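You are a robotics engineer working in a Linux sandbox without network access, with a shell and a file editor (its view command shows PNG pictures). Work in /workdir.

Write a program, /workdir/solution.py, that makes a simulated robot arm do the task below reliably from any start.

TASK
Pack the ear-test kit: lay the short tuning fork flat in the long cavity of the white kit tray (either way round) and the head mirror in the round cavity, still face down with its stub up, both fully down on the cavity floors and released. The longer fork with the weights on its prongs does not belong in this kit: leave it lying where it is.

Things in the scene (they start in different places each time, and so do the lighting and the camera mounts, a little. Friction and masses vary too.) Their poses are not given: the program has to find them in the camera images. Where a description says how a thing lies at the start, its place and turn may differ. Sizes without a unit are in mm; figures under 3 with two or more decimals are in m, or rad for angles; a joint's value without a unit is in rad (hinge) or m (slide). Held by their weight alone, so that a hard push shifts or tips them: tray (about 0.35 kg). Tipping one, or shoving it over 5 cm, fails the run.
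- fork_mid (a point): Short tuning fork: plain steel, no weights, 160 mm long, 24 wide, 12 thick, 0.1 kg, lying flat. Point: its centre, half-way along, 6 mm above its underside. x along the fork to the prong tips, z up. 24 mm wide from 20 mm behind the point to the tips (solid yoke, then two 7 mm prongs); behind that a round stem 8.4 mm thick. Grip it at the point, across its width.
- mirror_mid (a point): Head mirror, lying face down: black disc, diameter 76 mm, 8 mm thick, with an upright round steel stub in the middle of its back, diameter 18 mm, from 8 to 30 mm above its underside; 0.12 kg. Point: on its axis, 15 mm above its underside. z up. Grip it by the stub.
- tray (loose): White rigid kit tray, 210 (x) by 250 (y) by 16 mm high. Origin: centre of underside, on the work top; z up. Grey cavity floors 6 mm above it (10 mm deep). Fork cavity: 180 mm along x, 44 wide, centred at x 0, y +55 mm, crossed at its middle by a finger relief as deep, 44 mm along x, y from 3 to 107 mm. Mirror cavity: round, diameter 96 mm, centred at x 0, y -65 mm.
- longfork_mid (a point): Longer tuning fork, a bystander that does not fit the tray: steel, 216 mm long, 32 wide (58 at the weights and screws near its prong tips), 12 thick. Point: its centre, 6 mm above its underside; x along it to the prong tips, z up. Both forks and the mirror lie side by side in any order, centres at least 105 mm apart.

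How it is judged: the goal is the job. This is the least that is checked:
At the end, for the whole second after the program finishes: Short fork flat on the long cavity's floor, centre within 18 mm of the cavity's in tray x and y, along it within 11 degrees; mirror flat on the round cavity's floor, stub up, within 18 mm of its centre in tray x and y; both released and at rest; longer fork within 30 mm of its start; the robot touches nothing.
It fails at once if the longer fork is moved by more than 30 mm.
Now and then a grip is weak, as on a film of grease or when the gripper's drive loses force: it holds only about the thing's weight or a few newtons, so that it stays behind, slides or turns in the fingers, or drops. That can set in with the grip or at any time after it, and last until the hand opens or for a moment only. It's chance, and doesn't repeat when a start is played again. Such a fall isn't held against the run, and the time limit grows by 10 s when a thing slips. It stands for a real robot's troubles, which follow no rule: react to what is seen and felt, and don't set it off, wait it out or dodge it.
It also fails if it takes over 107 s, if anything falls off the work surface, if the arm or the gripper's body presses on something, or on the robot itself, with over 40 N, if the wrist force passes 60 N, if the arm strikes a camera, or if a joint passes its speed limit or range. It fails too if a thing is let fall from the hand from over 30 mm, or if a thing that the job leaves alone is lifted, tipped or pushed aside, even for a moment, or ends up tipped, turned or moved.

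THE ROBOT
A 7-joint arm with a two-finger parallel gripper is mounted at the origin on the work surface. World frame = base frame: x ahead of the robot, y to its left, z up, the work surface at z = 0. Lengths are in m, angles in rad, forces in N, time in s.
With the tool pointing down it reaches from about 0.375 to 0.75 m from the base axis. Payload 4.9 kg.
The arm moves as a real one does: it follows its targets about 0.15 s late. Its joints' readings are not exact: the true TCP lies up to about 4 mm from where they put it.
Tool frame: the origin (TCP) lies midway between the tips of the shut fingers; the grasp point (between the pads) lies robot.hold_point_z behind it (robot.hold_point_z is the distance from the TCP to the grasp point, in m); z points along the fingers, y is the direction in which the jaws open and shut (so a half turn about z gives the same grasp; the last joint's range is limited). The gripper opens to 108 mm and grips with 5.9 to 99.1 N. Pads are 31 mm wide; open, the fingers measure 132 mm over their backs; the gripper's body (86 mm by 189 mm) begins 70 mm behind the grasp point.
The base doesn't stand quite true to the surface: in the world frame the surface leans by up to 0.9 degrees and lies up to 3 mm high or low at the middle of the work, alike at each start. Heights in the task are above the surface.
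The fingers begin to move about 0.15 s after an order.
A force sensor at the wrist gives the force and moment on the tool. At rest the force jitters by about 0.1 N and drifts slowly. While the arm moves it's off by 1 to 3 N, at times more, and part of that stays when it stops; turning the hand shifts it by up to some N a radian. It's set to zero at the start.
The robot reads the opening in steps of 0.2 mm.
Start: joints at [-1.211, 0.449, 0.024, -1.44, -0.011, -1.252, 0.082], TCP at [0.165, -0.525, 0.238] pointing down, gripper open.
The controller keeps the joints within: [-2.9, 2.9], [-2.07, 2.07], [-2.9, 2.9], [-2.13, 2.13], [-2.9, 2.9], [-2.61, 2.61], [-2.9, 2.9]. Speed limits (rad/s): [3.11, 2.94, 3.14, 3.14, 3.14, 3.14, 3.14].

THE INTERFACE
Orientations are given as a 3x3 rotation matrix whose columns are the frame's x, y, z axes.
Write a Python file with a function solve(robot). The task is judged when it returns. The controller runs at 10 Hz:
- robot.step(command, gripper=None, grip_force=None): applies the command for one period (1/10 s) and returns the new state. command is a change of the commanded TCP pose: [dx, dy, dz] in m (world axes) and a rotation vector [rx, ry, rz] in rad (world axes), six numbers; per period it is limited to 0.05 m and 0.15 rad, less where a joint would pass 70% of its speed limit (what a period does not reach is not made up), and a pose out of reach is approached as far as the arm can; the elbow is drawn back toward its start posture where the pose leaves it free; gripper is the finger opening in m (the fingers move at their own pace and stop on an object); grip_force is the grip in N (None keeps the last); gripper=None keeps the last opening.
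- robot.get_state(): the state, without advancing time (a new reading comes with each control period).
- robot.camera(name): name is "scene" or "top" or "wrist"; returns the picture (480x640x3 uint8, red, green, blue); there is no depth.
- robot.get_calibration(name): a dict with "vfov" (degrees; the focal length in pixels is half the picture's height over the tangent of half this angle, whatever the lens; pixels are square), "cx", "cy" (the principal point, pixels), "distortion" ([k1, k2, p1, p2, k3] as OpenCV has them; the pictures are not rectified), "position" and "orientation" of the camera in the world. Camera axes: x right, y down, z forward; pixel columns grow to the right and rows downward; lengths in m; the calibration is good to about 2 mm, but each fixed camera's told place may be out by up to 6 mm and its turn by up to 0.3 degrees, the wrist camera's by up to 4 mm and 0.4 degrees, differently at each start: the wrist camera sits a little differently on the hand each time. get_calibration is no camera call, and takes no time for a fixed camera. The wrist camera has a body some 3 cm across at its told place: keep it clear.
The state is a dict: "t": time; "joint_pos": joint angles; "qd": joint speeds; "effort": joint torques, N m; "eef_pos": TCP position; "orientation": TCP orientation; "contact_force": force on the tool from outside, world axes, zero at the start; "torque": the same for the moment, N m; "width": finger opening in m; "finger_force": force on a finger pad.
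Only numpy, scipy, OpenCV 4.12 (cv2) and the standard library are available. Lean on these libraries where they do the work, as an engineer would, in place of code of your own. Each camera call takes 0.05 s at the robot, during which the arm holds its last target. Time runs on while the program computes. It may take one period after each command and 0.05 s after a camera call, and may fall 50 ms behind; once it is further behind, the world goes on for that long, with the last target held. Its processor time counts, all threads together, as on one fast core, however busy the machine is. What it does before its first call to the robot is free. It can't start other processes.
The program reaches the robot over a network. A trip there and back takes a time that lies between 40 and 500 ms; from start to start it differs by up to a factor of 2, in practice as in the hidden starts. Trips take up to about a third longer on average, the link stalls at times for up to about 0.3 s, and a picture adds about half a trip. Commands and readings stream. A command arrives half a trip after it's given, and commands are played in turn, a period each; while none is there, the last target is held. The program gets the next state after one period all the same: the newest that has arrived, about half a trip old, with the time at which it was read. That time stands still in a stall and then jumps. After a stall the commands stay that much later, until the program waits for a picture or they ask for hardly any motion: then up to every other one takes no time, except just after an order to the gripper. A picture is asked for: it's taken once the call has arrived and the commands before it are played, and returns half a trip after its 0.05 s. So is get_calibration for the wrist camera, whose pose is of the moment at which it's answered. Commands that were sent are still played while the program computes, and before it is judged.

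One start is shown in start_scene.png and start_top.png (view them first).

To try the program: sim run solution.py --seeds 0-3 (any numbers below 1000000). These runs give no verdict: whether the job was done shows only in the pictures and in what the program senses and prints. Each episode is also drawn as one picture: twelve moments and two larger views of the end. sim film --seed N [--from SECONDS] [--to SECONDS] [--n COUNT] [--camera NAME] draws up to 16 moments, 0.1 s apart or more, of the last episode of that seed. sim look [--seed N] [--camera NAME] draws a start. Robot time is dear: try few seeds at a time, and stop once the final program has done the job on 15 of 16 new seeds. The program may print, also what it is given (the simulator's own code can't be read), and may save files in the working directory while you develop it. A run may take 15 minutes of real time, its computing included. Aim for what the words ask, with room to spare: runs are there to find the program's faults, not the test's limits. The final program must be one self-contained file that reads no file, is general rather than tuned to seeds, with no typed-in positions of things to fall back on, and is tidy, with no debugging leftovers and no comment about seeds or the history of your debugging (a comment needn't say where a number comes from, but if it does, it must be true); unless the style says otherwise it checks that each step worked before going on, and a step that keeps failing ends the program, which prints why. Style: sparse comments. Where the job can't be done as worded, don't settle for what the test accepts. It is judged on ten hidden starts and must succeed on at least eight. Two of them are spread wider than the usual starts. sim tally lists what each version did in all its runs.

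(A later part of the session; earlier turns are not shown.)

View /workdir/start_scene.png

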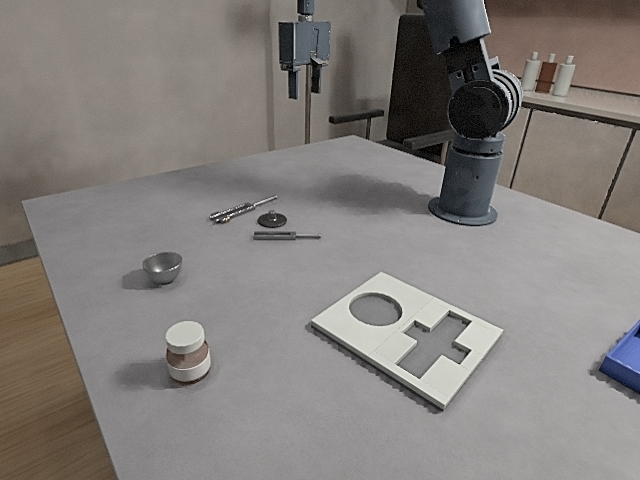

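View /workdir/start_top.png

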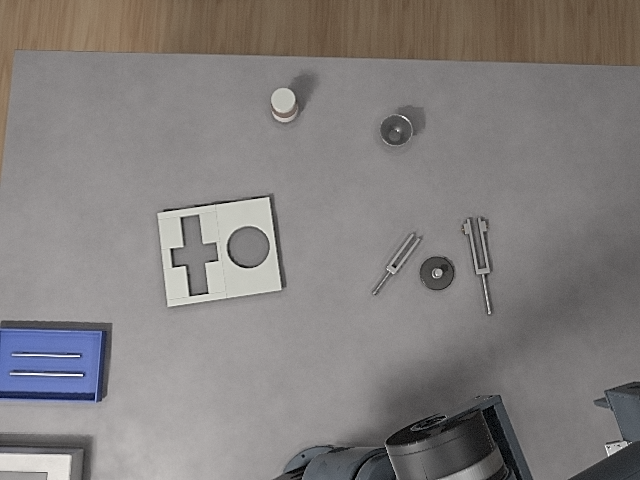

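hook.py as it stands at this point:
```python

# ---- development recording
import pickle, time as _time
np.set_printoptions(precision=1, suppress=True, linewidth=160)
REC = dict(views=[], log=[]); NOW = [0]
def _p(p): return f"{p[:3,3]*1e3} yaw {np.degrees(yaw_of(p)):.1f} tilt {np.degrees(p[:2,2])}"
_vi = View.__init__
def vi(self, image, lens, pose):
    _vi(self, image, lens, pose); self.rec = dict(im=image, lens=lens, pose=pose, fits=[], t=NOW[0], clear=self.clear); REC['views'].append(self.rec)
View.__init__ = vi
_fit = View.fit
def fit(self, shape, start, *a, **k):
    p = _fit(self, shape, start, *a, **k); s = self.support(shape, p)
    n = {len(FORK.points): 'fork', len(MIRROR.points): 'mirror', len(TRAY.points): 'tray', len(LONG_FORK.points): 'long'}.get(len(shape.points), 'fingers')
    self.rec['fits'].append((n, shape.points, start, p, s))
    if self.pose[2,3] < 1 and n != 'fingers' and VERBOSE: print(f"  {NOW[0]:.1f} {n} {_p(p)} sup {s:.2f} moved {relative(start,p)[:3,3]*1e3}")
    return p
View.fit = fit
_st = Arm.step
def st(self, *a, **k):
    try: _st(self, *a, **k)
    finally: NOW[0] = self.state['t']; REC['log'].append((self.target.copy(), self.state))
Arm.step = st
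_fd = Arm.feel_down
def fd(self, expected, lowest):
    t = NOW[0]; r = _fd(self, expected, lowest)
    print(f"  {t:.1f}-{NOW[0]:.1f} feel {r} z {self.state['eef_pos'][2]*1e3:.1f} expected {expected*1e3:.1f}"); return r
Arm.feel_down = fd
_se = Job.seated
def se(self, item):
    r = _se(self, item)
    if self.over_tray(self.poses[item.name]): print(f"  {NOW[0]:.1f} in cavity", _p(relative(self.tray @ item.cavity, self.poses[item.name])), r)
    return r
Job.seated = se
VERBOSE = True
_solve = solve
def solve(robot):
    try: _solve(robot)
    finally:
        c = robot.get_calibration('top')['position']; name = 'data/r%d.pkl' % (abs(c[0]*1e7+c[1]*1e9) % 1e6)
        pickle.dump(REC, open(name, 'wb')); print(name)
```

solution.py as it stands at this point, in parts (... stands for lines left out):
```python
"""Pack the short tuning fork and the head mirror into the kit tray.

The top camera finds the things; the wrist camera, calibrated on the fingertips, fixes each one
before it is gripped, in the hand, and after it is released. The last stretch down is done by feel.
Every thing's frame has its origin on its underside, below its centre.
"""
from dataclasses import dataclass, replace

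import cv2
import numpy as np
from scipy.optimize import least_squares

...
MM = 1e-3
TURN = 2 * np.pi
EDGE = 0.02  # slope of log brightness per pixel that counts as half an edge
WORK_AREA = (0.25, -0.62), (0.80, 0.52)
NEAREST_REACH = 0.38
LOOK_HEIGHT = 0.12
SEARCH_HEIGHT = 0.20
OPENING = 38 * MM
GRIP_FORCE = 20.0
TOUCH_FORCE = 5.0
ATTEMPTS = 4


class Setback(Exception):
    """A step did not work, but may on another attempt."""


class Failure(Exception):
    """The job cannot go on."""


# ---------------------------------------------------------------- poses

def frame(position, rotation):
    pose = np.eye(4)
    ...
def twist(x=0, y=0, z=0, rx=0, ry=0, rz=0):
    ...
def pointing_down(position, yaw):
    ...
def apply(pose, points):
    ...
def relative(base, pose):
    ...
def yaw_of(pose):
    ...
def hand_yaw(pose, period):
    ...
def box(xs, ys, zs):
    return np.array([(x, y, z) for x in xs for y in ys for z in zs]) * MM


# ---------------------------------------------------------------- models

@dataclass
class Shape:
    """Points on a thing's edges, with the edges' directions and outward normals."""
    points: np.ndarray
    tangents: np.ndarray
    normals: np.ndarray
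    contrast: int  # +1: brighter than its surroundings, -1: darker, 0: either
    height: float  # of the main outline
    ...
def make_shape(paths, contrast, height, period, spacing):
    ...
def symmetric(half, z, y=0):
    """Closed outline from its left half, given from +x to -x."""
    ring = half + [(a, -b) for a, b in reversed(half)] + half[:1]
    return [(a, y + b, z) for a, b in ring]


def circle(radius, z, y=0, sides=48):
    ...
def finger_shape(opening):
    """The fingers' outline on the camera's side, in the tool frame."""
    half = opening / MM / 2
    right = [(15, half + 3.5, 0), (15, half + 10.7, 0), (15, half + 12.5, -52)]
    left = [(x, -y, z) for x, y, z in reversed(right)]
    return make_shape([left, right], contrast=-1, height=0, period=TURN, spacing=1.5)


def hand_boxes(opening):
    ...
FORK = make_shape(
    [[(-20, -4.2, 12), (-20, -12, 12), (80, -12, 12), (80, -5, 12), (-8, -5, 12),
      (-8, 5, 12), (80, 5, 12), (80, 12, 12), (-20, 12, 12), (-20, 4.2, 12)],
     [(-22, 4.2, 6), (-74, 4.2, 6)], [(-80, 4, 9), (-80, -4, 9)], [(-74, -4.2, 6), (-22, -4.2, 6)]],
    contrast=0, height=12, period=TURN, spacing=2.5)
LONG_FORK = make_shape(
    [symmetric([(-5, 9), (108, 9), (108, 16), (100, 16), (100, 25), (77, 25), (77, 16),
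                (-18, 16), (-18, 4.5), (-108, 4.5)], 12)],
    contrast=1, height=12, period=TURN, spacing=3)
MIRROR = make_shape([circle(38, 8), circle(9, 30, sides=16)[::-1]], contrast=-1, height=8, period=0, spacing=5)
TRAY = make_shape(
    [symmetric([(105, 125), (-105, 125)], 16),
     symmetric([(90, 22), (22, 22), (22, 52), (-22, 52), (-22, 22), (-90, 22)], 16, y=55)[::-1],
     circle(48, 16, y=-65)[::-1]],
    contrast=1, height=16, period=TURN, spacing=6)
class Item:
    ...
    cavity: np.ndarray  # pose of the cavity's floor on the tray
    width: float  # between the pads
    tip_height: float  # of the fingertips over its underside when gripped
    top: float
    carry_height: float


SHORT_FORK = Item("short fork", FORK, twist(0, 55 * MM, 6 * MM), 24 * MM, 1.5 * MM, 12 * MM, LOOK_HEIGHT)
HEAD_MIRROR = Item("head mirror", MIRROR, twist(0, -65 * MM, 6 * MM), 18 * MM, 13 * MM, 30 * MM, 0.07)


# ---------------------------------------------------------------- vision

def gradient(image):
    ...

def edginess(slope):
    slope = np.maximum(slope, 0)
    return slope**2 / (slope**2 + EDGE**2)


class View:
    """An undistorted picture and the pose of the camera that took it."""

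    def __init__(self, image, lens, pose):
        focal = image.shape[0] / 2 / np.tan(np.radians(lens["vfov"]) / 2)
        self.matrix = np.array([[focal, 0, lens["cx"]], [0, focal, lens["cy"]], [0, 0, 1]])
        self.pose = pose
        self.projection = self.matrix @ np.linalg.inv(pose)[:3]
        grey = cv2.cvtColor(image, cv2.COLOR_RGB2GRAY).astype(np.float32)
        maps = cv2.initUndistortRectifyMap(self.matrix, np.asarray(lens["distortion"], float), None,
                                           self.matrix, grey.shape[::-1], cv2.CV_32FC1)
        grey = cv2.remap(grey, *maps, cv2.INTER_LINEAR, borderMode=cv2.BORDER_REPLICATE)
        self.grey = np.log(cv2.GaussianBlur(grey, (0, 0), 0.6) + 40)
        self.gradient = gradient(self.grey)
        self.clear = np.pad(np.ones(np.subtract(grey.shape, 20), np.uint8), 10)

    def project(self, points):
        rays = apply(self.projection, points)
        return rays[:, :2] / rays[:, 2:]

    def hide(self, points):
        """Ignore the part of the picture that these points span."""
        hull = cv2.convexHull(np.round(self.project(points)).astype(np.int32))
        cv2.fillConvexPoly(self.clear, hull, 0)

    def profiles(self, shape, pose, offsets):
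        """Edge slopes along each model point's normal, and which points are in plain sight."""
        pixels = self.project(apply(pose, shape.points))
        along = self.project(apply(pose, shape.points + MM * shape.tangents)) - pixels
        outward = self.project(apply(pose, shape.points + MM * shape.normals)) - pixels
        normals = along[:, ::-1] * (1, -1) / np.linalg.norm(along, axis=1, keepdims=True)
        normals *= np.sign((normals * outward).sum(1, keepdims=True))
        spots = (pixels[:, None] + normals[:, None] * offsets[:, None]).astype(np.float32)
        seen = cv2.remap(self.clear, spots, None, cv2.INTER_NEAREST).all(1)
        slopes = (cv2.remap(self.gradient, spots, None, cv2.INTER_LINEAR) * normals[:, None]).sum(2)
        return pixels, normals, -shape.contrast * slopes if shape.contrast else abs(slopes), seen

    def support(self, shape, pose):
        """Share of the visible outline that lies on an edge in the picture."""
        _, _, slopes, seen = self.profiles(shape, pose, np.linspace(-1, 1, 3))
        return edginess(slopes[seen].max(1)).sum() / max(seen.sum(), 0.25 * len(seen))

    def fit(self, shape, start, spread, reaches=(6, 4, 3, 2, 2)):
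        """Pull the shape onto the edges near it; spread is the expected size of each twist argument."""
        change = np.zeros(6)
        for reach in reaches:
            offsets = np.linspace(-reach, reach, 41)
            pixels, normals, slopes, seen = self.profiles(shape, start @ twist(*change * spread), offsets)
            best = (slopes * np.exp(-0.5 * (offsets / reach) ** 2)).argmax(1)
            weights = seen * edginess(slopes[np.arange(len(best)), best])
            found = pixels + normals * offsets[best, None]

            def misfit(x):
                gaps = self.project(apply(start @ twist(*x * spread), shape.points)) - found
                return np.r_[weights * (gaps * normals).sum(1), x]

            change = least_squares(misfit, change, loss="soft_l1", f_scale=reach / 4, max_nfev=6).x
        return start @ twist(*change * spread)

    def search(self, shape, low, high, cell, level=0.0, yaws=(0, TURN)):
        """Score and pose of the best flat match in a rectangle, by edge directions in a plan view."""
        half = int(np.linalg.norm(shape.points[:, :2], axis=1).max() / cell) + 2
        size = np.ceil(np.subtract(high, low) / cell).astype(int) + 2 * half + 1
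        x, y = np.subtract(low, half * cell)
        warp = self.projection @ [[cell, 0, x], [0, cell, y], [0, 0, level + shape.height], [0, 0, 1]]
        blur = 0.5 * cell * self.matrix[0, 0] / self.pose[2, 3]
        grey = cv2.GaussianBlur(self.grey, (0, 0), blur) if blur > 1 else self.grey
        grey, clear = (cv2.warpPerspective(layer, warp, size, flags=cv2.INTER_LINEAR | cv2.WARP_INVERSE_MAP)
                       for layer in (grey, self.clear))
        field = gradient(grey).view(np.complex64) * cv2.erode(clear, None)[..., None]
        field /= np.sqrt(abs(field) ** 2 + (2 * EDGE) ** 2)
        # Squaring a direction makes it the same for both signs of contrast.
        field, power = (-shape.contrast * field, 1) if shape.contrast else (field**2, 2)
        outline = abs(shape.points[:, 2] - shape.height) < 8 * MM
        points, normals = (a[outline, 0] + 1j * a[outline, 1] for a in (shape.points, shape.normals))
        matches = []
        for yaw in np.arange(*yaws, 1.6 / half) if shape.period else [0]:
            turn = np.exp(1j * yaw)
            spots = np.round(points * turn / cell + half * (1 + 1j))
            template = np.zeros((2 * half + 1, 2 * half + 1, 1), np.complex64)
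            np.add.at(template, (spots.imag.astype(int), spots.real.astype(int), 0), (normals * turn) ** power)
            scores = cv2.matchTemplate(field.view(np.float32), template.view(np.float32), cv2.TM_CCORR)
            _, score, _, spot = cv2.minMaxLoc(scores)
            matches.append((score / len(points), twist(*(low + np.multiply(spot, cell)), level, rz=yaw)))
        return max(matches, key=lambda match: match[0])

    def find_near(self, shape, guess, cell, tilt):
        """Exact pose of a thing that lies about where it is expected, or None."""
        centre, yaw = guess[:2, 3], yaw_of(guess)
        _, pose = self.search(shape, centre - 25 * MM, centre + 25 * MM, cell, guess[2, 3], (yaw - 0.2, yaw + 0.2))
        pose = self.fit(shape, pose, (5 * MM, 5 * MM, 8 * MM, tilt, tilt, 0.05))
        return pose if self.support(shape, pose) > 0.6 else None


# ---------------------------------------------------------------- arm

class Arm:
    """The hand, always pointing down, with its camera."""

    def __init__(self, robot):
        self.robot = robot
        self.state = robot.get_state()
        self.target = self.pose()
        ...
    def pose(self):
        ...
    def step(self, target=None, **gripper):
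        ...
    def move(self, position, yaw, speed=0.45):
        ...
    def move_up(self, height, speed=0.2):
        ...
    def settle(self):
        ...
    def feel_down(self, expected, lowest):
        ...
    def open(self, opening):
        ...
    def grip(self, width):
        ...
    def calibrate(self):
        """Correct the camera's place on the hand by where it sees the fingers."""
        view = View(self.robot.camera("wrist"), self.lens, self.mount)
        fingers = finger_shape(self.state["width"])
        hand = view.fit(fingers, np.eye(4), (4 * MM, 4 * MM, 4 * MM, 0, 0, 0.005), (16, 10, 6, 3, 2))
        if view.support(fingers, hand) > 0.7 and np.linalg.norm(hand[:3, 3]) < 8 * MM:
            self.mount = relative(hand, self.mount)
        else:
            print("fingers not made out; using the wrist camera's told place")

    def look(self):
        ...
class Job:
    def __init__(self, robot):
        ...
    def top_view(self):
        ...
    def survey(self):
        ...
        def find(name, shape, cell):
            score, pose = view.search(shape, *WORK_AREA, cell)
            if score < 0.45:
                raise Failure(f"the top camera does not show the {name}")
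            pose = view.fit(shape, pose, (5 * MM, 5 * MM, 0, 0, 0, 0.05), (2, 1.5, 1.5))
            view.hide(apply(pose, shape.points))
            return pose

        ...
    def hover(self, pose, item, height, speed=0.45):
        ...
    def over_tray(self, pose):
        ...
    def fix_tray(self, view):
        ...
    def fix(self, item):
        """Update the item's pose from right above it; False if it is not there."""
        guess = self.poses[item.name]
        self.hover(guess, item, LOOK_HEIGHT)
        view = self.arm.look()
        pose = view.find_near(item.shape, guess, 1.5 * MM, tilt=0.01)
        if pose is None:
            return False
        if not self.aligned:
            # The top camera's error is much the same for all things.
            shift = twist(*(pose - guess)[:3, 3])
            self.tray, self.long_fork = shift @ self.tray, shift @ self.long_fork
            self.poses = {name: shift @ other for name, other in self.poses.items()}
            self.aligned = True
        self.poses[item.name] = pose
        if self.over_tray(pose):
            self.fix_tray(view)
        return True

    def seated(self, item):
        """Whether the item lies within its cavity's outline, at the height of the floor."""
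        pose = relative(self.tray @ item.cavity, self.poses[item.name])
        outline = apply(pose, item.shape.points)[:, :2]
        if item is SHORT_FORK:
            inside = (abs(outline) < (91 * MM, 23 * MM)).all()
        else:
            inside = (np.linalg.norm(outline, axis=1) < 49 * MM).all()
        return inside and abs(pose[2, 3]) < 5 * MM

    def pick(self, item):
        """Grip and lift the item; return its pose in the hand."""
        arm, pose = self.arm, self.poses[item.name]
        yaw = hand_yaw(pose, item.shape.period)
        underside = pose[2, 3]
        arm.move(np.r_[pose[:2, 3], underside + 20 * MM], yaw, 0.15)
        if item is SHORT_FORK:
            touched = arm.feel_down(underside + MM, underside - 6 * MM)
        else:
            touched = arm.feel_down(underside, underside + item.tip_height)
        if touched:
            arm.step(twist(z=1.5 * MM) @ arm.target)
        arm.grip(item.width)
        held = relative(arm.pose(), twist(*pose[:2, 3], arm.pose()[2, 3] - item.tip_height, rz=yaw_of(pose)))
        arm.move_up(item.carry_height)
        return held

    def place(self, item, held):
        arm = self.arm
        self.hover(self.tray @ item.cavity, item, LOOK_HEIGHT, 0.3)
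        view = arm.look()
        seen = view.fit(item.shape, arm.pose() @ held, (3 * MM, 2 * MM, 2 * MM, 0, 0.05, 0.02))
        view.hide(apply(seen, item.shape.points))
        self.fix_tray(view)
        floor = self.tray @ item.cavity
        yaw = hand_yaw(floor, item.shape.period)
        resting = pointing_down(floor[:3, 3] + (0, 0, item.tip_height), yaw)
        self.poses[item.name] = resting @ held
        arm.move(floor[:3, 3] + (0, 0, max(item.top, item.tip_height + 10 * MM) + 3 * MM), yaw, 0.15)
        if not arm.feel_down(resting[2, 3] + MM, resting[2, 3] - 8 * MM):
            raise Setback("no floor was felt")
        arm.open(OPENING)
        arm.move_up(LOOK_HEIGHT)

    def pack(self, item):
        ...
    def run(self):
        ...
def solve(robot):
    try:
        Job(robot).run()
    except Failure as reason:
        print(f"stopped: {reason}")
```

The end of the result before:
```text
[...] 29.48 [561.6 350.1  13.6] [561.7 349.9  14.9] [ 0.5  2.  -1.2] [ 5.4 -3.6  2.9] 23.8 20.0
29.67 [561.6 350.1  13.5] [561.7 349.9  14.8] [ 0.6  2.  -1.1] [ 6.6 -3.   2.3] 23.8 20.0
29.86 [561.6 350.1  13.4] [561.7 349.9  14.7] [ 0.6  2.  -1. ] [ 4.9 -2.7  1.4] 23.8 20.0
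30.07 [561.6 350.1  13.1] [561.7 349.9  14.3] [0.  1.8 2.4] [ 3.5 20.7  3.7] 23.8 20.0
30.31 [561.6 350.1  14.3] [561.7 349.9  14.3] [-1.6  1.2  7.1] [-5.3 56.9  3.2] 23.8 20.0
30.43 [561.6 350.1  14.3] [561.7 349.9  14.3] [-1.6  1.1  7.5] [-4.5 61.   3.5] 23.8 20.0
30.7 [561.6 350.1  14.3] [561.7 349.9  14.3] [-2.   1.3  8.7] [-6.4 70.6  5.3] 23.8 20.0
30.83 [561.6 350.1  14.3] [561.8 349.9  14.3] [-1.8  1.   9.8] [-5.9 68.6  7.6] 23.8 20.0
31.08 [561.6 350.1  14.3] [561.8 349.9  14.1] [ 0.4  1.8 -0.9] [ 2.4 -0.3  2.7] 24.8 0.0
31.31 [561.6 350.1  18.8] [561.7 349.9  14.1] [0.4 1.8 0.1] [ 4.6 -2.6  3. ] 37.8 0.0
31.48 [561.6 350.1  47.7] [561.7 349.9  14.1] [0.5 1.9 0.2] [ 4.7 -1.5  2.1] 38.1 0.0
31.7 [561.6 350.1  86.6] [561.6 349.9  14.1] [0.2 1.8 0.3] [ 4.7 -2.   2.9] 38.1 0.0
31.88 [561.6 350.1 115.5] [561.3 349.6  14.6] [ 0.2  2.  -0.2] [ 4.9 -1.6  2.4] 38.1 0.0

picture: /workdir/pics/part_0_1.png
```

```bash
cd /workdir; cat > t7.py <<'E'
exec(open('solution.py').read())
import pickle
def patch(v,p,z,cell,w,h):
    plan=p@np.array([[cell,0,-w/2*cell],[0,cell,-h/2*cell],[0,0,z],[0,0,1]])
    return cv2.warpPerspective(np.exp(v.grey)-40,v.projection@plan,(w,h),flags=cv2.INTER_CUBIC|cv2.WARP_INVERSE_MAP)
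out=[]
for f,k,z in (('r527828',2,.0035),('r508071',2,.0022),('r527828',4,.0128)):
    r=pickle.load(open(f'data/{f}.pkl','rb'))['views'][k]; v=View(r['im'],r['lens'],r['pose']); v.clear=r['clear']
    p=r['fits'][0][3]; p=twist(*p[:2,3],z,rz=yaw_of(p)); p=v.fit(FORK,p,(.005,.005,0,0,0,.05))
    im=cv2.cvtColor(np.clip(patch(v,p,.012,.0001,1800,360)*1.3,0,255).astype('u1'),cv2.COLOR_GRAY2BGR)
    for q in FORK.points: cv2.circle(im,(int(900+q[0]*1e4),int(180+q[1]*1e4)),2,(0,0,255),-1)
    out.append(im)
R=pickle.load(open('data/r527828.pkl','rb'))['views']
out.append(np.hstack([cv2.resize(np.clip(R[k]['im'][y:y+200,250:450,::-1]*1.6,0,255).astype('u1'),(600,600),interpolation=cv2.INTER_CUBIC) for k,y in((5,130),(7,130),(6,200))]))
cv2.imwrite('m.png',np.vstack(out))
E
python3 t7.py
```

View /workdir/m.png

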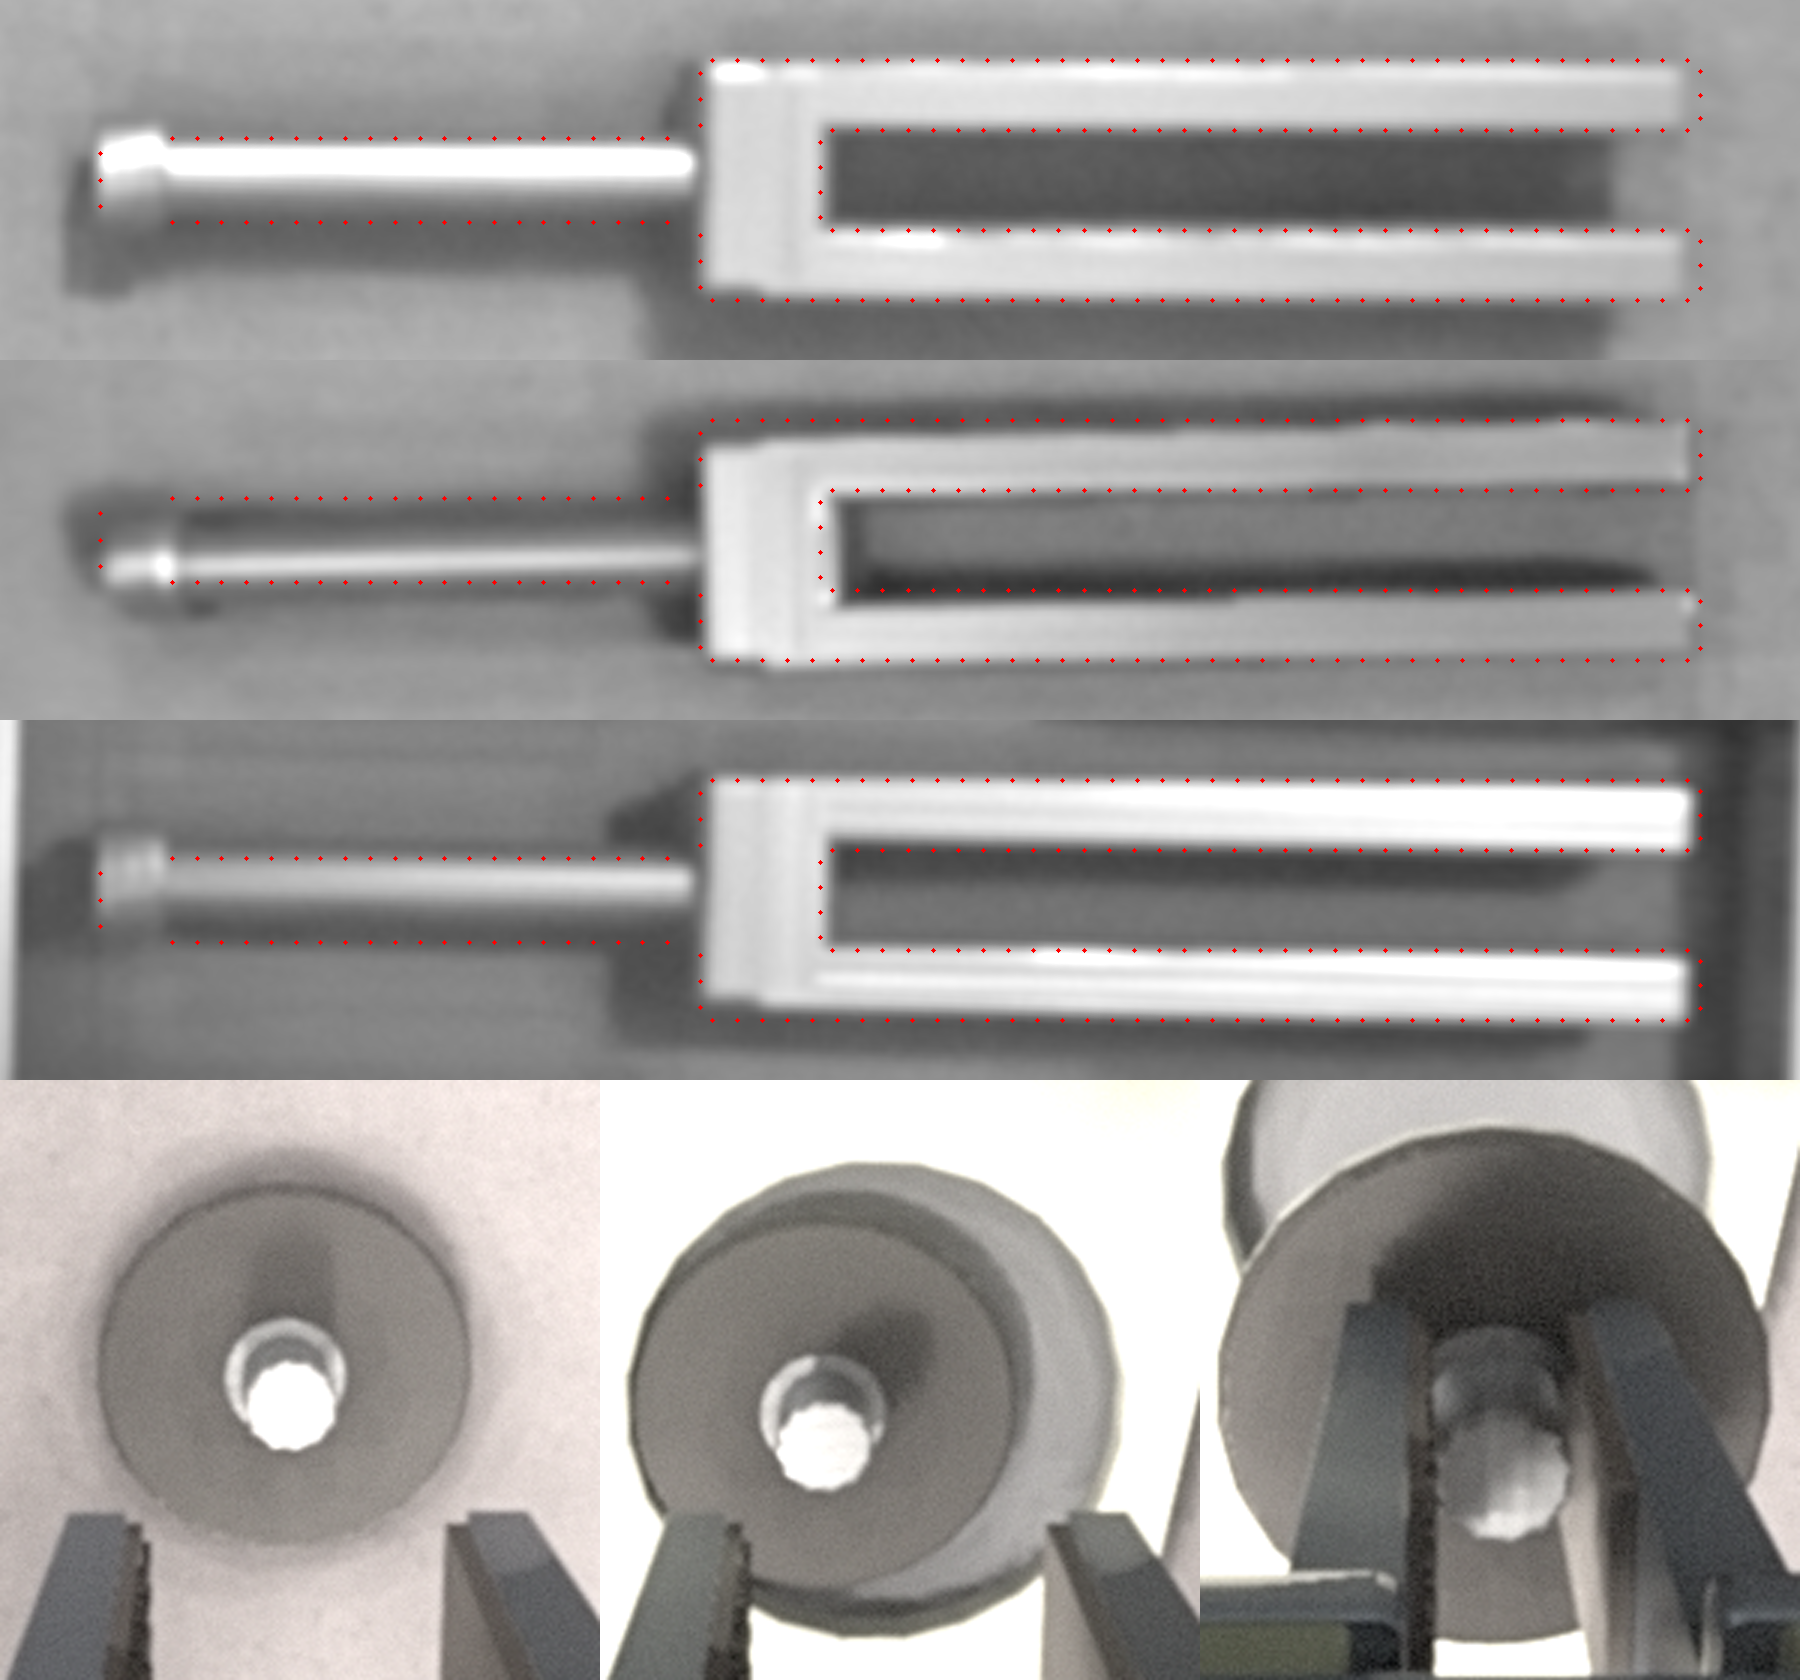

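```bash
cd /workdir; cat > solution.py <<'E'
"""Pack the short tuning fork and the head mirror into the kit tray.

The top camera finds the things. The wrist camera, calibrated on the fingertips, measures each one
before it is gripped, in the hand, and after it is released. The last stretch down is done by feel.
Every thing's frame has its origin on its underside, below its centre.
"""
from dataclasses import dataclass, replace
from itertools import product

import cv2
import numpy as np
from scipy.optimize import least_squares

cv2.setNumThreads(1)

MM = 1e-3
TURN = 2 * np.pi
EDGE = 0.02  # slope of log brightness per pixel that counts as half an edge
SURE = 0.7  # share of an outline that must lie on edges
WORK_AREA = (0.25, -0.62), (0.80, 0.52)
NEAREST_REACH = 0.38
LOOK_HEIGHT = 0.12
SEARCH_HEIGHT = 0.20
OPENING = 38 * MM
GRIP_FORCE, LIGHT_GRIP_FORCE = 20.0, 6.0
TOUCH_FORCE, KNOCK_FORCE = 2.2, 10.0
LEAD = 1.6 * MM
ATTEMPTS = 4


class Setback(Exception):
    """A step did not work, but may on another attempt."""


class Failure(Exception):
    """The job cannot go on."""


# ---------------------------------------------------------------- poses

def frame(position, rotation):
    pose = np.eye(4)
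    pose[:3, :3], pose[:3, 3] = rotation, position
    return pose


def twist(x=0, y=0, z=0, rx=0, ry=0, rz=0):
    return frame((x, y, z), cv2.Rodrigues(np.array([rx, ry, rz], float))[0])


def pointing_down(position, yaw):
    return twist(*position, rz=yaw) @ twist(rx=np.pi)


def apply(pose, points):
    return np.asarray(points) @ pose[:3, :3].T + pose[:3, 3]


def relative(base, pose):
    return np.linalg.inv(base) @ pose


def yaw_of(pose):
    return np.arctan2(pose[1, 0], pose[0, 0])


def box(xs, ys, zs):
    return np.array(list(product(xs, ys, zs))) * MM


# ---------------------------------------------------------------- models

@dataclass(eq=False)
class Shape:
    """Points on a thing's edges, with the edges' directions and outward normals."""
    points: np.ndarray
    tangents: np.ndarray
    normals: np.ndarray
    trust: np.ndarray  # each point's weight in a fit
    contrast: int  # +1: brighter than its surroundings, -1: darker, 0: either
    height: float  # of the main outline
    is_round: bool


def make_shape(paths, contrast, height, spacing, is_round=False):
    """Paths are (trust, polyline in mm), with the thing on the polyline's left as seen from +z."""
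    points, tangents, trusts = [], [], []
    for trust, path in paths:
        path = np.array(path, float)
        for a, b in zip(path, path[1:]):
            length = np.linalg.norm(b - a)
            count = max(1, round(length / spacing))
            points.extend(a + np.outer((np.arange(count) + 0.5) / count, b - a))
            tangents.extend([(b - a) / length] * count)
            trusts.extend([trust] * count)
    normals = np.cross(tangents, (0, 0, 1))
    normals /= np.linalg.norm(normals, axis=1, keepdims=True)
    return Shape(np.array(points) * MM, np.array(tangents), normals, np.array(trusts),
                 contrast, height * MM, is_round)


def both_sides(trust, path):
    return [(trust, path), (trust, [(x, -y, z) for x, y, z in reversed(path)])]


def symmetric(half, z, y=0):
    """Closed outline from its left half, given from +x to -x."""
    ring = half + [(a, -b) for a, b in reversed(half)] + half[:1]
    return [(a, y + b, z) for a, b in ring]


def circle(radius, z, y=0, sides=48):
    return [(radius * np.cos(a), y + radius * np.sin(a), z) for a in np.linspace(0, TURN, sides + 1)]


def finger_shape(opening):
    """The fingers' outline on the camera's side, in the tool frame."""
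    half = opening / MM / 2
    paths = both_sides(1, [(15, half + 3.5, 0), (15, half + 10.7, 0), (15, half + 12.5, -52)])
    return make_shape(paths, contrast=-1, height=0, spacing=1.5)


def hand_boxes(opening):
    """What the fingers, their carriages and the gripper's body hide, in the tool frame."""
    half = opening / MM / 2
    fingers = [box((-18, 17), (side * (half - 2), side * (half + 15)), (1, -70)) for side in (-1, 1)]
    carriages = [box((-18, 17), (side * half, side * (half + 60)), (-70,)) for side in (-1, 1)]
    return fingers + carriages + [box((-43, 14), (-95, 95), (-80,))]


# The fork's ends give its distance; highlights on its round stem make poor edges.
FORK = make_shape(
    both_sides(1, [(79.4, 11.7, 12), (-19.4, 11.7, 12)])
    + both_sides(1, [(-7.5, 5.1, 12), (79.4, 5.1, 12)])
    + both_sides(3, [(79.4, 5.1, 12), (79.4, 11.7, 12)])
    + both_sides(3, [(-19.4, 11.7, 12), (-19.4, 5, 12)])
    + both_sides(3, [(-7.5, 0, 12), (-7.5, 5, 12)])
    + both_sides(4, [(-79.6, 4, 10), (-79.6, 0, 10)])
    + both_sides(0.1, [(-22, 4.2, 6), (-74, 4.2, 6)]),
    contrast=0, height=12, spacing=2.5)
LONG_FORK = make_shape(
    [(1, symmetric([(-5, 9), (108, 9), (108, 16), (100, 16), (100, 25), (88, 27), (77, 25), (77, 16),
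                    (-18, 16), (-18, 4.5), (-108, 4.5)], 12))],
    contrast=1, height=12, spacing=3)
MIRROR = make_shape(
    [(1, circle(37.8, 8)), (0.3, circle(12.3, 9, sides=16)[::-1]), (2, circle(9, 30, sides=16)[::-1])],
    contrast=0, height=8, spacing=5, is_round=True)
TRAY = make_shape(
    [(1, symmetric([(105, 125), (-105, 125)], 16)),
     (1, symmetric([(90, 22), (22, 22), (22, 52), (-22, 52), (-22, 22), (-90, 22)], 16, y=55)[::-1]),
     (1, circle(48, 16, y=-65)[::-1])],
    contrast=1, height=16, spacing=6)


@dataclass(eq=False)
class Item:
    """A thing to be packed."""
    name: str
    shape: Shape
    cavity: np.ndarray  # pose of the cavity's floor on the tray
    width: float  # between the pads
    tip_height: float  # of the fingertips over its underside when gripped
    top: float
    lift: float  # height to which the fingertips raise it before it is carried
    swing: int  # degrees by which it could turn between the pads


SHORT_FORK = Item("short fork", FORK, twist(0, 55 * MM, 6 * MM), 24 * MM, 2 * MM, 12 * MM, LOOK_HEIGHT, 75)
HEAD_MIRROR = Item("head mirror", MIRROR, twist(0, -65 * MM, 6 * MM), 18 * MM, 13 * MM, 30 * MM, 0.07, 0)


def hand_yaw(item, pose, near):
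    """Of the yaws that suit the item in this pose, the nearest to a given one."""
    if item.shape.is_round:
        return near
    return near + (yaw_of(pose) - near + np.pi / 2) % np.pi - np.pi / 2


# ---------------------------------------------------------------- vision

def gradient(image):
    return np.dstack([cv2.Sobel(image, cv2.CV_32F, *order, scale=1 / 8) for order in ((1, 0), (0, 1))])


def edginess(slope):
    slope = np.maximum(slope, 0)
    return slope**2 / (slope**2 + EDGE**2)


class View:
    """An undistorted picture and the pose of the camera that took it."""

    def __init__(self, image, lens, pose):
        focal = image.shape[0] / 2 / np.tan(np.radians(lens["vfov"]) / 2)
        self.matrix = np.array([[focal, 0, lens["cx"]], [0, focal, lens["cy"]], [0, 0, 1]])
        self.pose = pose
        self.projection = self.matrix @ np.linalg.inv(pose)[:3]
        grey = cv2.cvtColor(image, cv2.COLOR_RGB2GRAY).astype(np.float32)
        maps = cv2.initUndistortRectifyMap(self.matrix, np.asarray(lens["distortion"], float), None,
                                           self.matrix, grey.shape[::-1], cv2.CV_32FC1)
        grey = cv2.remap(grey, *maps, cv2.INTER_LINEAR, borderMode=cv2.BORDER_REPLICATE)
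        self.grey = np.log(cv2.GaussianBlur(grey, (0, 0), 0.6) + 40)
        self.gradient = gradient(self.grey)
        self.clear = np.pad(np.ones(np.subtract(grey.shape, 20), np.uint8), 10)

    def project(self, points):
        rays = apply(self.projection, points)
        return rays[:, :2] / rays[:, 2:]

    def hide(self, pose, points):
        """Ignore the part of the picture that these points span."""
        hull = cv2.convexHull(np.round(self.project(apply(pose, points))).astype(np.int32))
        cv2.fillConvexPoly(self.clear, hull, 0)

    def hide_edges(self, shape, pose):
        ends = [self.project(apply(pose, shape.points + reach * shape.tangents)) for reach in (-3 * MM, 3 * MM)]
        cv2.polylines(self.clear, np.round(np.stack(ends, 1)).astype(np.int32), False, 0, 2)

    def profiles(self, shape, pose, offsets):
        """Edge slopes along each model point's normal, and which points are in plain sight."""
        pixels = self.project(apply(pose, shape.points))
        along = self.project(apply(pose, shape.points + MM * shape.tangents)) - pixels
        outward = self.project(apply(pose, shape.points + MM * shape.normals)) - pixels
        normals = along[:, ::-1] * (1, -1) / np.linalg.norm(along, axis=1, keepdims=True)
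        normals *= np.sign((normals * outward).sum(1, keepdims=True))
        spots = (pixels[:, None] + normals[:, None] * offsets[:, None]).astype(np.float32)
        seen = cv2.remap(self.clear, spots, None, cv2.INTER_NEAREST).all(1)
        slopes = (cv2.remap(self.gradient, spots, None, cv2.INTER_LINEAR) * normals[:, None]).sum(2)
        return pixels, normals, -shape.contrast * slopes if shape.contrast else abs(slopes), seen

    def support(self, shape, pose):
        """Share of the visible outline that lies on edges in the picture."""
        _, _, slopes, seen = self.profiles(shape, pose, np.linspace(-1, 1, 3))
        weights = seen * np.maximum(shape.trust, 0.5)
        return weights @ edginess(slopes.max(1)) / max(weights.sum(), 0.25 * len(weights))

    def fit(self, shape, start, spread, reaches=(6, 4, 3, 2, 2)):
        """Pull the shape onto the edges near it; spread is the likely size of each argument of twist."""
        change = np.zeros(6)
        for reach in reaches:
            offsets = np.linspace(-reach, reach, 41)
            pixels, normals, slopes, seen = self.profiles(shape, start @ twist(*change * spread), offsets)
            best = (slopes * np.exp(-0.5 * (offsets / reach) ** 2)).argmax(1)
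            weights = seen * np.sqrt(shape.trust) * edginess(slopes[np.arange(len(best)), best])
            found = pixels + normals * offsets[best, None]

            def misfit(x):
                gaps = self.project(apply(start @ twist(*x * spread), shape.points)) - found
                softened = np.arcsinh((gaps * normals).sum(1) * 4 / reach) * reach / 4
                return np.r_[weights * softened, x]

            change = least_squares(misfit, change, method="lm", diff_step=1e-4, xtol=1e-2, ftol=1e-2).x
        return start @ twist(*change * spread)

    def search(self, shape, low, high, cell, level=0.0, yaws=(0, TURN), count=4):
        """Likeliest flat poses in a rectangle, best first, by matching edge directions in a plan view."""
        half = int(np.linalg.norm(shape.points[:, :2], axis=1).max() / cell) + 2
        size = np.ceil(np.subtract(high, low) / cell).astype(int) + 2 * half + 1
        x, y = np.subtract(low, half * cell)
        warp = self.projection @ [[cell, 0, x], [0, cell, y], [0, 0, level + shape.height], [0, 0, 1]]
        blur = 0.4 * cell * self.matrix[0, 0] / self.pose[2, 3]
        grey = cv2.GaussianBlur(self.grey, (0, 0), blur) if blur > 1 else self.grey
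        grey, clear = (cv2.warpPerspective(layer, warp, size, flags=cv2.INTER_LINEAR | cv2.WARP_INVERSE_MAP)
                       for layer in (grey, self.clear))
        field = gradient(grey).view(np.complex64) * cv2.erode(clear, None)[..., None]
        field /= np.sqrt(abs(field) ** 2 + (2 * EDGE) ** 2)
        # Squaring a direction makes it the same for both signs of contrast.
        field, power = (-shape.contrast * field, 1) if shape.contrast else (field**2, 2)
        outline = abs(shape.points[:, 2] - shape.height) < 8 * MM
        points, normals = (a[outline, 0] + 1j * a[outline, 1] for a in (shape.points, shape.normals))
        yaws = [0] if shape.is_round else np.arange(*yaws, 1.6 / half)
        best, best_yaw = np.zeros((2, *size[::-1] - 2 * half), np.float32)
        for yaw in yaws:
            turn = np.exp(1j * yaw)
            spots = np.round(points * turn / cell + half * (1 + 1j))
            template = np.zeros((2 * half + 1, 2 * half + 1, 1), np.complex64)
            np.add.at(template, (spots.imag.astype(int), spots.real.astype(int), 0), (normals * turn) ** power)
            scores = cv2.matchTemplate(field.view(np.float32), template.view(np.float32), cv2.TM_CCORR)
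            best_yaw[scores > best] = yaw
            np.maximum(best, scores, out=best)
        rows, columns = np.nonzero(best == cv2.dilate(best, None))
        order = np.argsort(-best[rows, columns])[:count]
        return [twist(low[0] + column * cell, low[1] + row * cell, level, rz=best_yaw[row, column])
                for row, column in zip(rows[order], columns[order])]

    def best_fit(self, shape, starts, spread, **options):
        """The best supported of the fits from several starts, or None if none convinces."""
        pose = max((self.fit(shape, start, spread, **options) for start in starts),
                   key=lambda fitted: self.support(shape, fitted))
        return pose if self.support(shape, pose) > SURE else None

    def find_near(self, shape, guess, cell, tilts):
        centre, yaw = guess[:2, 3], yaw_of(guess)
        starts = self.search(shape, centre - 25 * MM, centre + 25 * MM, cell, guess[2, 3], (yaw - 0.2, yaw + 0.2))
        return self.best_fit(shape, starts, (5 * MM, 5 * MM, 8 * MM, *tilts, 0.05))

    def find_held(self, item, expected):
        """The item's pose between the pads, where it may have slid or turned."""
        spread = (3 * MM, MM, 1.5 * MM, 0, 0.03, 0.01)
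        changes = product((-10, -5, 0, 5, 10), (0, -4, -8), np.radians(range(-item.swing, item.swing + 1, 5)))
        pivot = twist(z=item.top / 2)
        others = [expected @ pivot @ twist(z=z * MM, ry=pitch) @ twist(x * MM, 0, -item.top / 2)
                  for x, z, pitch in changes]
        others.sort(key=lambda pose: -self.support(item.shape, pose))
        unmoved = self.fit(item.shape, expected, spread)
        moved = self.best_fit(item.shape, others[:4], spread)
        if moved is None or self.support(item.shape, moved) > self.support(item.shape, unmoved) + 0.05:
            return moved
        return unmoved


# ---------------------------------------------------------------- arm

class Arm:
    """The hand, always pointing down, with its camera."""

    def __init__(self, robot):
        self.robot = robot
        self.state = robot.get_state()
        self.target = self.pose()
        self.held_width = None
        self.lens = robot.get_calibration("wrist")
        self.mount = relative(self.pose(), frame(self.lens["position"], self.lens["orientation"]))

    def pose(self):
        return frame(self.state["eef_pos"], self.state["orientation"])

    @property
    def yaw(self):
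        outward = np.arctan2(self.target[1, 3], self.target[0, 3])
        return outward + (yaw_of(self.target) - outward + np.pi) % TURN - np.pi

    def step(self, target=None, **gripper):
        target = self.target if target is None else target
        turn = cv2.Rodrigues(target[:3, :3] @ self.target[:3, :3].T)[0].ravel()
        self.state = self.robot.step(np.r_[target[:3, 3] - self.target[:3, 3], turn], **gripper)
        self.target = target
        if self.held_width and abs(self.state["width"] - self.held_width) > 2.5 * MM:
            raise Setback("it slipped from the grip")

    def wait(self, periods):
        for _ in range(periods):
            self.step()

    def move(self, position, yaw, speed):
        start, start_yaw = self.target[:3, 3], self.yaw
        duration = 1.5 * max(np.linalg.norm(position - start) / speed, abs(yaw - start_yaw) / 1.1)
        nearest = min(NEAREST_REACH, np.hypot(*start[:2]), np.hypot(*position[:2]))
        for share in np.linspace(0, 1, int(10 * duration) + 2)[1:]:
            share = share**2 * (3 - 2 * share)
            point = start + share * (position - start)
            point[:2] *= max(1, nearest / np.hypot(*point[:2]))
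            self.step(pointing_down(point, start_yaw + share * (yaw - start_yaw)))

    def rise(self, height):
        x, y, z = self.target[:3, 3]
        self.move(np.array([x, y, max(z, height)]), self.yaw, 0.2)

    def feel_down(self, lowest, free=(0, 0)):
        """Descend until something is touched and ease off it; return the height of the touch, if any.

        The arm is stiff and its readings are late, so the target leads the last reading by little,
        except between the two heights known to be free.
        """
        resting, forces = self.state["contact_force"][2], []
        for _ in range(200):
            height, force = self.state["eef_pos"][2], self.state["contact_force"][2]
            if forces or np.linalg.norm(self.state["eef_pos"] - self.target[:3, 3]) < LEAD:
                forces.append(force)
            if force - resting > KNOCK_FORCE or forces and force - np.median(forces) > TOUCH_FORCE:
                self.step(twist(z=height + 0.8 * MM - self.target[2, 3]) @ self.target)
                return height
            if height < lowest + 0.7 * MM:
                return None
            goal, pace = (free[0], 2 * MM) if free[0] + LEAD < height < free[1] else (height - LEAD, 0.8 * MM)
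            drop = np.clip(self.target[2, 3] - max(goal, lowest), 0, pace) if forces else 0
            self.step(twist(z=-drop) @ self.target)
        raise Failure("the arm does not follow its target")

    def open(self, opening):
        self.held_width = None
        self.step(gripper=opening)
        for _ in range(20):
            if abs(self.state["width"] - opening) < 3 * MM:
                return
            self.step()
        raise Failure("the fingers do not open")

    def grip(self, width):
        self.step(gripper=0.0, grip_force=GRIP_FORCE)
        for _ in range(22):
            self.step()
            if abs(self.state["width"] - width) < 2 * MM and self.state["finger_force"] > GRIP_FORCE / 2:
                self.held_width = width
                return
        raise Setback(f"no firm grip ({self.state['width'] / MM:.0f} mm, {self.state['finger_force']:.0f} N)")

    def calibrate(self):
        """Correct the camera's place on the hand by where it sees the fingers."""
        view = View(self.robot.camera("wrist"), self.lens, self.mount)
        hand = view.best_fit(finger_shape(self.state["width"]), [np.eye(4)],
                             (4 * MM, 4 * MM, 4 * MM, 0, 0, 0.005), reaches=(16, 10, 6, 3, 2))
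        if hand is None or np.linalg.norm(hand[:3, 3]) > 8 * MM:
            print("fingers not made out: keeping the wrist camera's told place")
        else:
            self.mount = relative(hand, self.mount)

    def look(self):
        self.wait(3)
        image = self.robot.camera("wrist")
        self.state = self.robot.get_state()
        if np.linalg.norm(self.state["eef_pos"] - self.target[:3, 3]) > 4 * MM:
            self.wait(5)
            self.target = self.pose()
            return self.look()
        view = View(image, self.lens, self.pose() @ self.mount)
        for part in hand_boxes(self.state["width"]):
            view.hide(self.pose(), part)
        return view


# ---------------------------------------------------------------- job

class Job:
    def __init__(self, robot):
        self.robot = robot
        self.arm = Arm(robot)
        self.home = self.arm.pose()
        self.poses = {}
        self.tray = self.long_fork = None
        self.aligned = False

    def top_view(self):
        lens = self.robot.get_calibration("top")
        return View(self.robot.camera("top"), lens, frame(lens["position"], lens["orientation"]))

    def survey(self):
        view = self.top_view()

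        def find(name, shape, cell):
            starts = view.search(shape, *WORK_AREA, cell, count=1)
            pose = view.best_fit(shape, starts, (5 * MM, 5 * MM, 0, 0, 0, 0.05), reaches=(2, 1.5, 1.5))
            if pose is None:
                raise Failure(f"the top camera does not show the {name}")
            view.hide(pose, shape.points)
            return pose

        self.tray = find("tray", TRAY, 6 * MM)
        self.poses[HEAD_MIRROR] = find(HEAD_MIRROR.name, replace(MIRROR, contrast=-1), 2 * MM)
        self.long_fork = find("long fork", LONG_FORK, 3 * MM)
        self.poses[SHORT_FORK] = find(SHORT_FORK.name, replace(FORK, contrast=1), 3 * MM)

    def hover(self, item, pose, height, speed=0.45):
        outward = np.arctan2(pose[1, 3], pose[0, 3])
        self.arm.move(np.r_[pose[:2, 3], height], hand_yaw(item, pose, outward), speed)

    def over_tray(self, pose, margin=0.0):
        return (abs(relative(self.tray, pose)[:2, 3]) < (0.105 + margin, 0.125 + margin)).all()

    def measure_tray(self, view):
        tray = view.find_near(TRAY, self.tray, 3 * MM, (0.02, 0.02))
        if tray is not None:
            self.tray = tray
        return tray is not None

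    def hide_others(self, view, item):
        view.hide(self.long_fork, LONG_FORK.points)
        view.hide_edges(TRAY, self.tray)
        for other, pose in self.poses.items():
            if other is not item:
                view.hide_edges(other.shape, pose)

    def measure(self, item):
        """Update the item's pose from right above it; False if it is not there."""
        guess = self.poses[item]
        self.hover(item, guess, LOOK_HEIGHT)
        view = self.arm.look()
        near_tray = self.aligned and self.over_tray(guess, 0.06)
        if near_tray:
            self.measure_tray(view)
        if self.aligned:
            self.hide_others(view, item)
        pose = view.find_near(item.shape, guess, 1.5 * MM, (0, 0))
        if pose is None:
            return False
        if not self.aligned:
            # The top camera's error is much the same for all things.
            shift = twist(*(pose - guess)[:3, 3])
            self.tray, self.long_fork = shift @ self.tray, shift @ self.long_fork
            self.poses = {other: shift @ old for other, old in self.poses.items()}
            self.aligned = True
        self.poses[item] = pose
        return True

    def search(self, item, view, low, high):
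        self.hide_others(view, item)
        starts = view.search(item.shape, low, high, 2.5 * MM, self.tray[2, 3] + 5 * MM, count=8)
        pose = view.best_fit(item.shape, starts, (5 * MM, 5 * MM, 5 * MM, 0, 0, 0.05))
        if pose is None:
            return False
        self.poses[item] = pose
        return self.measure(item)

    def locate(self, item):
        """Look where the item should be, then around there, then over the whole work area."""
        if self.measure(item):
            return
        centre = self.poses[item][:2, 3]
        self.arm.rise(SEARCH_HEIGHT)
        if self.search(item, self.arm.look(), centre - 0.16, centre + 0.16):
            return
        self.arm.move(self.home[:3, 3], yaw_of(self.home), 0.45)
        self.arm.wait(3)
        if not self.search(item, self.top_view(), *WORK_AREA):
            raise Failure(f"the {item.name} cannot be found")

    def seated(self, item):
        """Whether the item lies within its cavity's outline, at the height of the floor."""
        pose = relative(self.tray @ item.cavity, self.poses[item])
        outline = apply(pose, item.shape.points)[:, :2]
        if item.shape.is_round:
            inside = (np.linalg.norm(outline, axis=1) < 48 * MM).all()
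        else:
            inside = (abs(outline) < (90 * MM, 22 * MM)).all()
        return inside and abs(pose[2, 3]) < 5 * MM

    def fork_grip(self):
        """Where along the fork to grip it, and how far from its axis the nearest neighbour is there."""
        into_fork = np.linalg.inv(self.poses[SHORT_FORK])
        bystander = apply(into_fork @ self.long_fork, LONG_FORK.points)
        others = np.vstack([apply(into_fork @ self.tray, TRAY.points),
                            apply(into_fork @ self.poses[HEAD_MIRROR], MIRROR.points)])
        for points in np.vstack([bystander, others[others[:, 2] > 6 * MM]]), bystander:
            for along in np.array([0, 4, -4, 9, -9, 20, 35, 50]) * MM:
                room = abs(points[abs(points[:, 0] - along) < 19 * MM, 1]).min(initial=1)
                if room > 29 * MM:
                    return along, room
        raise Failure("the fingers cannot reach the short fork without touching the long one")

    def pick(self, item, cautious):
        """Grip and lift the item; return its pose in the hand."""
        arm, pose = self.arm, self.poses[item]
        along, room = self.fork_grip() if item is SHORT_FORK else (0, 1)
        arm.step(gripper=np.clip(2 * (room - 15 * MM), 29 * MM, OPENING))
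        x, y, underside = apply(pose, (along, 0, 0))
        start = item.tip_height + 4 * MM
        if cautious or room < 40 * MM:
            start = 20 * MM
        arm.move(np.array([x, y, underside + start]), hand_yaw(item, pose, arm.yaw), 0.15)
        if item is SHORT_FORK:
            if arm.feel_down(underside - 4 * MM) is not None:
                arm.step(twist(z=item.tip_height - 0.8 * MM) @ arm.target)
        elif arm.feel_down(underside + item.tip_height) is not None:
            arm.step(twist(z=2 * MM) @ arm.target)
        arm.grip(item.width)
        held = relative(arm.target, twist(*pose[:2, 3], arm.target[2, 3] - item.tip_height, rz=yaw_of(pose)))
        arm.rise(item.lift)
        return held

    def lay_level(self, pitch, centre, yaw):
        """Stand a fork that hangs askew on its low end, and swing it down about that end."""
        low_end = 80 * MM * np.sign(pitch) * np.array([np.cos(yaw), np.sin(yaw), 0])
        self.arm.step(grip_force=LIGHT_GRIP_FORCE)
        for angle in np.arange(abs(pitch), 0.15, -0.1):
            self.arm.move(centre + low_end * (1 - np.cos(angle)) + (0, 0, 80 * MM * np.sin(angle)), yaw, 0.06)

    def place(self, item, held):
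        arm = self.arm
        self.hover(item, self.tray @ item.cavity, LOOK_HEIGHT, 0.3)
        view = arm.look()
        seen = view.find_held(item, arm.pose() @ held)
        if seen is None:
            raise Setback("it cannot be made out in the hand")
        view.hide(seen, item.shape.points)
        if not self.measure_tray(view):
            raise Setback("the tray is not where it was")
        seen = relative(arm.pose(), seen)
        floor = self.tray @ item.cavity
        yaw = hand_yaw(item, floor, arm.yaw)
        # The cavity takes up a small offset in the hand, which keeps the fingers central in their relief.
        offset = seen[0, 3] - np.clip(seen[0, 3], -4 * MM, 4 * MM)
        centre = apply(pointing_down(floor[:3, 3], yaw), (-offset, 0, 0))
        pitch = np.arctan(seen[2, 0] / seen[0, 0])
        if abs(pitch) > 0.3:
            self.lay_level(pitch, centre + (0, 0, item.tip_height), yaw)
        # Go by feel past the height at which a dropped item, or the rim, could be struck.
        arm.move(centre + (0, 0, item.top + 2 * MM), yaw, 0.15)
        level = centre[2]
        touch = arm.feel_down(level + item.tip_height - 7 * MM,
                              (level + max(item.tip_height, seen[2, 3]) + 2 * MM, level + item.top - 3 * MM))
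        if touch is None:
            raise Setback("no floor was felt")
        if touch > level + item.top + 10 * MM:
            raise Setback("it was stopped on the way down")
        self.poses[item] = twist(*floor[:3, 3], rz=yaw_of(arm.target @ held))
        arm.step()
        arm.open(OPENING)
        arm.rise(LOOK_HEIGHT)

    def let_go(self, item, held):
        """After a setback, note where the item should be, set down whatever is still held, and rise."""
        arm = self.arm
        arm.held_width = None
        if held is not None:
            lost = arm.pose() @ held
            level = self.tray[2, 3] + 10 * MM if self.over_tray(lost) else self.poses[item][2, 3]
            self.poses[item] = twist(*lost[:2, 3], level, rz=yaw_of(lost))
        level = self.poses[item][2, 3]
        arm.wait(4)
        if arm.state["width"] > 4 * MM and arm.target[2, 3] > level + 25 * MM:
            arm.step(grip_force=LIGHT_GRIP_FORCE)
            arm.feel_down(level, (level + 35 * MM, 1))
        arm.open(OPENING)
        arm.rise(LOOK_HEIGHT)

    def pack(self, item):
        """Bring the item into its cavity; return how many attempts that took."""
        attempts = 0
        self.locate(item)
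        while not self.seated(item):
            if attempts == ATTEMPTS:
                raise Failure(f"the {item.name} is not in its cavity after {ATTEMPTS} attempts")
            held = None
            try:
                held = self.pick(item, cautious=attempts > 0)
                self.place(item, held)
            except Setback as reason:
                print(f"{item.name}: {reason}")
                self.let_go(item, held)
            attempts += 1
            self.locate(item)
        print(f"{item.name} seen in its cavity after {attempts} attempt(s)")
        return attempts

    def run(self):
        self.arm.calibrate()
        self.survey()
        self.arm.step(gripper=OPENING)
        self.pack(SHORT_FORK)
        if self.pack(HEAD_MIRROR) > 1:
            self.pack(SHORT_FORK)


def solve(robot):
    try:
        Job(robot).run()
    except Failure as reason:
        print(f"stopped: {reason}")
E
python3 - <<'E'
s=open('/workdir/hook.py').read()
a=s.index('_fit = View.fit'); b=s.index('_st = Arm.step')
s=s[:a]+'''def _name(shape): return {len(FORK.points): 'fork', len(MIRROR.points): 'mirror', len(TRAY.points): 'tray', len(LONG_FORK.points): 'long'}.get(len(shape.points), 'fingers')
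_bf = View.best_fit; INH = [0]
def bf(self, shape, starts, *a, **k):
    p = _bf(self, shape, starts, *a, **k); n = _name(shape)
    if INH[0]: return p
    if p is None: print(f"  {NOW[0]:.1f} {n} none"); return p
    s = self.support(shape, p); self.rec['fits'].append((n, shape.points, starts[0], p, s))
    if self.pose[2,3] < 1 and n != 'fingers' and (n != 'tray' or s < .9): print(f"  {NOW[0]:.1f} {n} {_p(p)} sup {s:.2f}")
    return p
View.best_fit = bf
_fh = View.find_held
def fh(self, item, e):
    INH[0] = 1; p = _fh(self, item, e); INH[0] = 0; self.rec['held'] = (item.name, e)
    if p is not None:
        s = self.support(item.shape, p); self.rec['fits'].append(('held', item.shape.points, e, p, s)); print(f"  {NOW[0]:.1f} held {_p(relative(e, p))} sup {s:.2f}")
    return p
View.find_held = fh
'''+s[b:]
a=s.index('def fd('); b=s.index('Arm.feel_down = fd')
s=s[:a]+'''def fd(self, lowest, free=(0, 0)):
    t = NOW[0]; r = _fd(self, lowest, free)
    print(f"  {t:.1f}-{NOW[0]:.1f} feel z {r and round(r*1e3,1)} lowest {lowest*1e3:.1f} free {np.array(free)*1e3}"); return r
'''+s[b:]
s=s.replace('self.poses[item.name]','self.poses[item]')
open('/workdir/hook.py','w').write(s)
E
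cat > t8.py <<'E'
exec(open('solution.py').read())
import pickle,time
np.set_printoptions(precision=1,suppress=True,linewidth=150)
for f,ks in (('r527828',(2,4,5,7,9)),('r508071',(2,))):
  R=pickle.load(open(f'data/{f}.pkl','rb'))['views']
  for k in ks:
    r=R[k]; v=View(r['im'],r['lens'],r['pose']); v.clear=r['clear'].copy()
    n,_,g,_,_=r['fits'][0]; sh=FORK if n=='fork' else MIRROR
    if k in(4,7,9):
        T=v.find_near(TRAY,R[7]['fits'][1][3],.003,(.02,.02)); v.hide_edges(TRAY,T)
    t=time.process_time(); p=v.find_near(sh,g,.0015,(0,0)); t=time.process_time()-t
    print(f,k,n,None if p is None else (p[:3,3]*1e3,np.degrees(yaw_of(p)).round(1),v.support(sh,p).round(2)),round(t,2))
E
python3 t8.py
```

```text
r527828 2 fork (array([628.7, -69.4,   3. ]), np.float64(-140.6), np.float64(0.96)) 0.06
r527828 4 fork (array([562.8, 350.6,  14. ]), np.float64(-167.8), np.float64(0.97)) 0.06
r527828 5 mirror (array([ 506.9, -421.7,    1.4]), np.float64(-0.0), np.float64(0.88)) 0.03
r527828 7 mirror (array([581.4, 240.4,   4.4]), np.float64(-0.0), np.float64(0.91)) 0.03
r527828 9 mirror (array([578.7, 229.2,   4. ]), np.float64(-0.0), np.float64(0.88)) 0.03
r508071 2 fork (array([ 437.3, -102. ,    2.1]), np.float64(54.3), np.float64(0.94)) 0.06
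```

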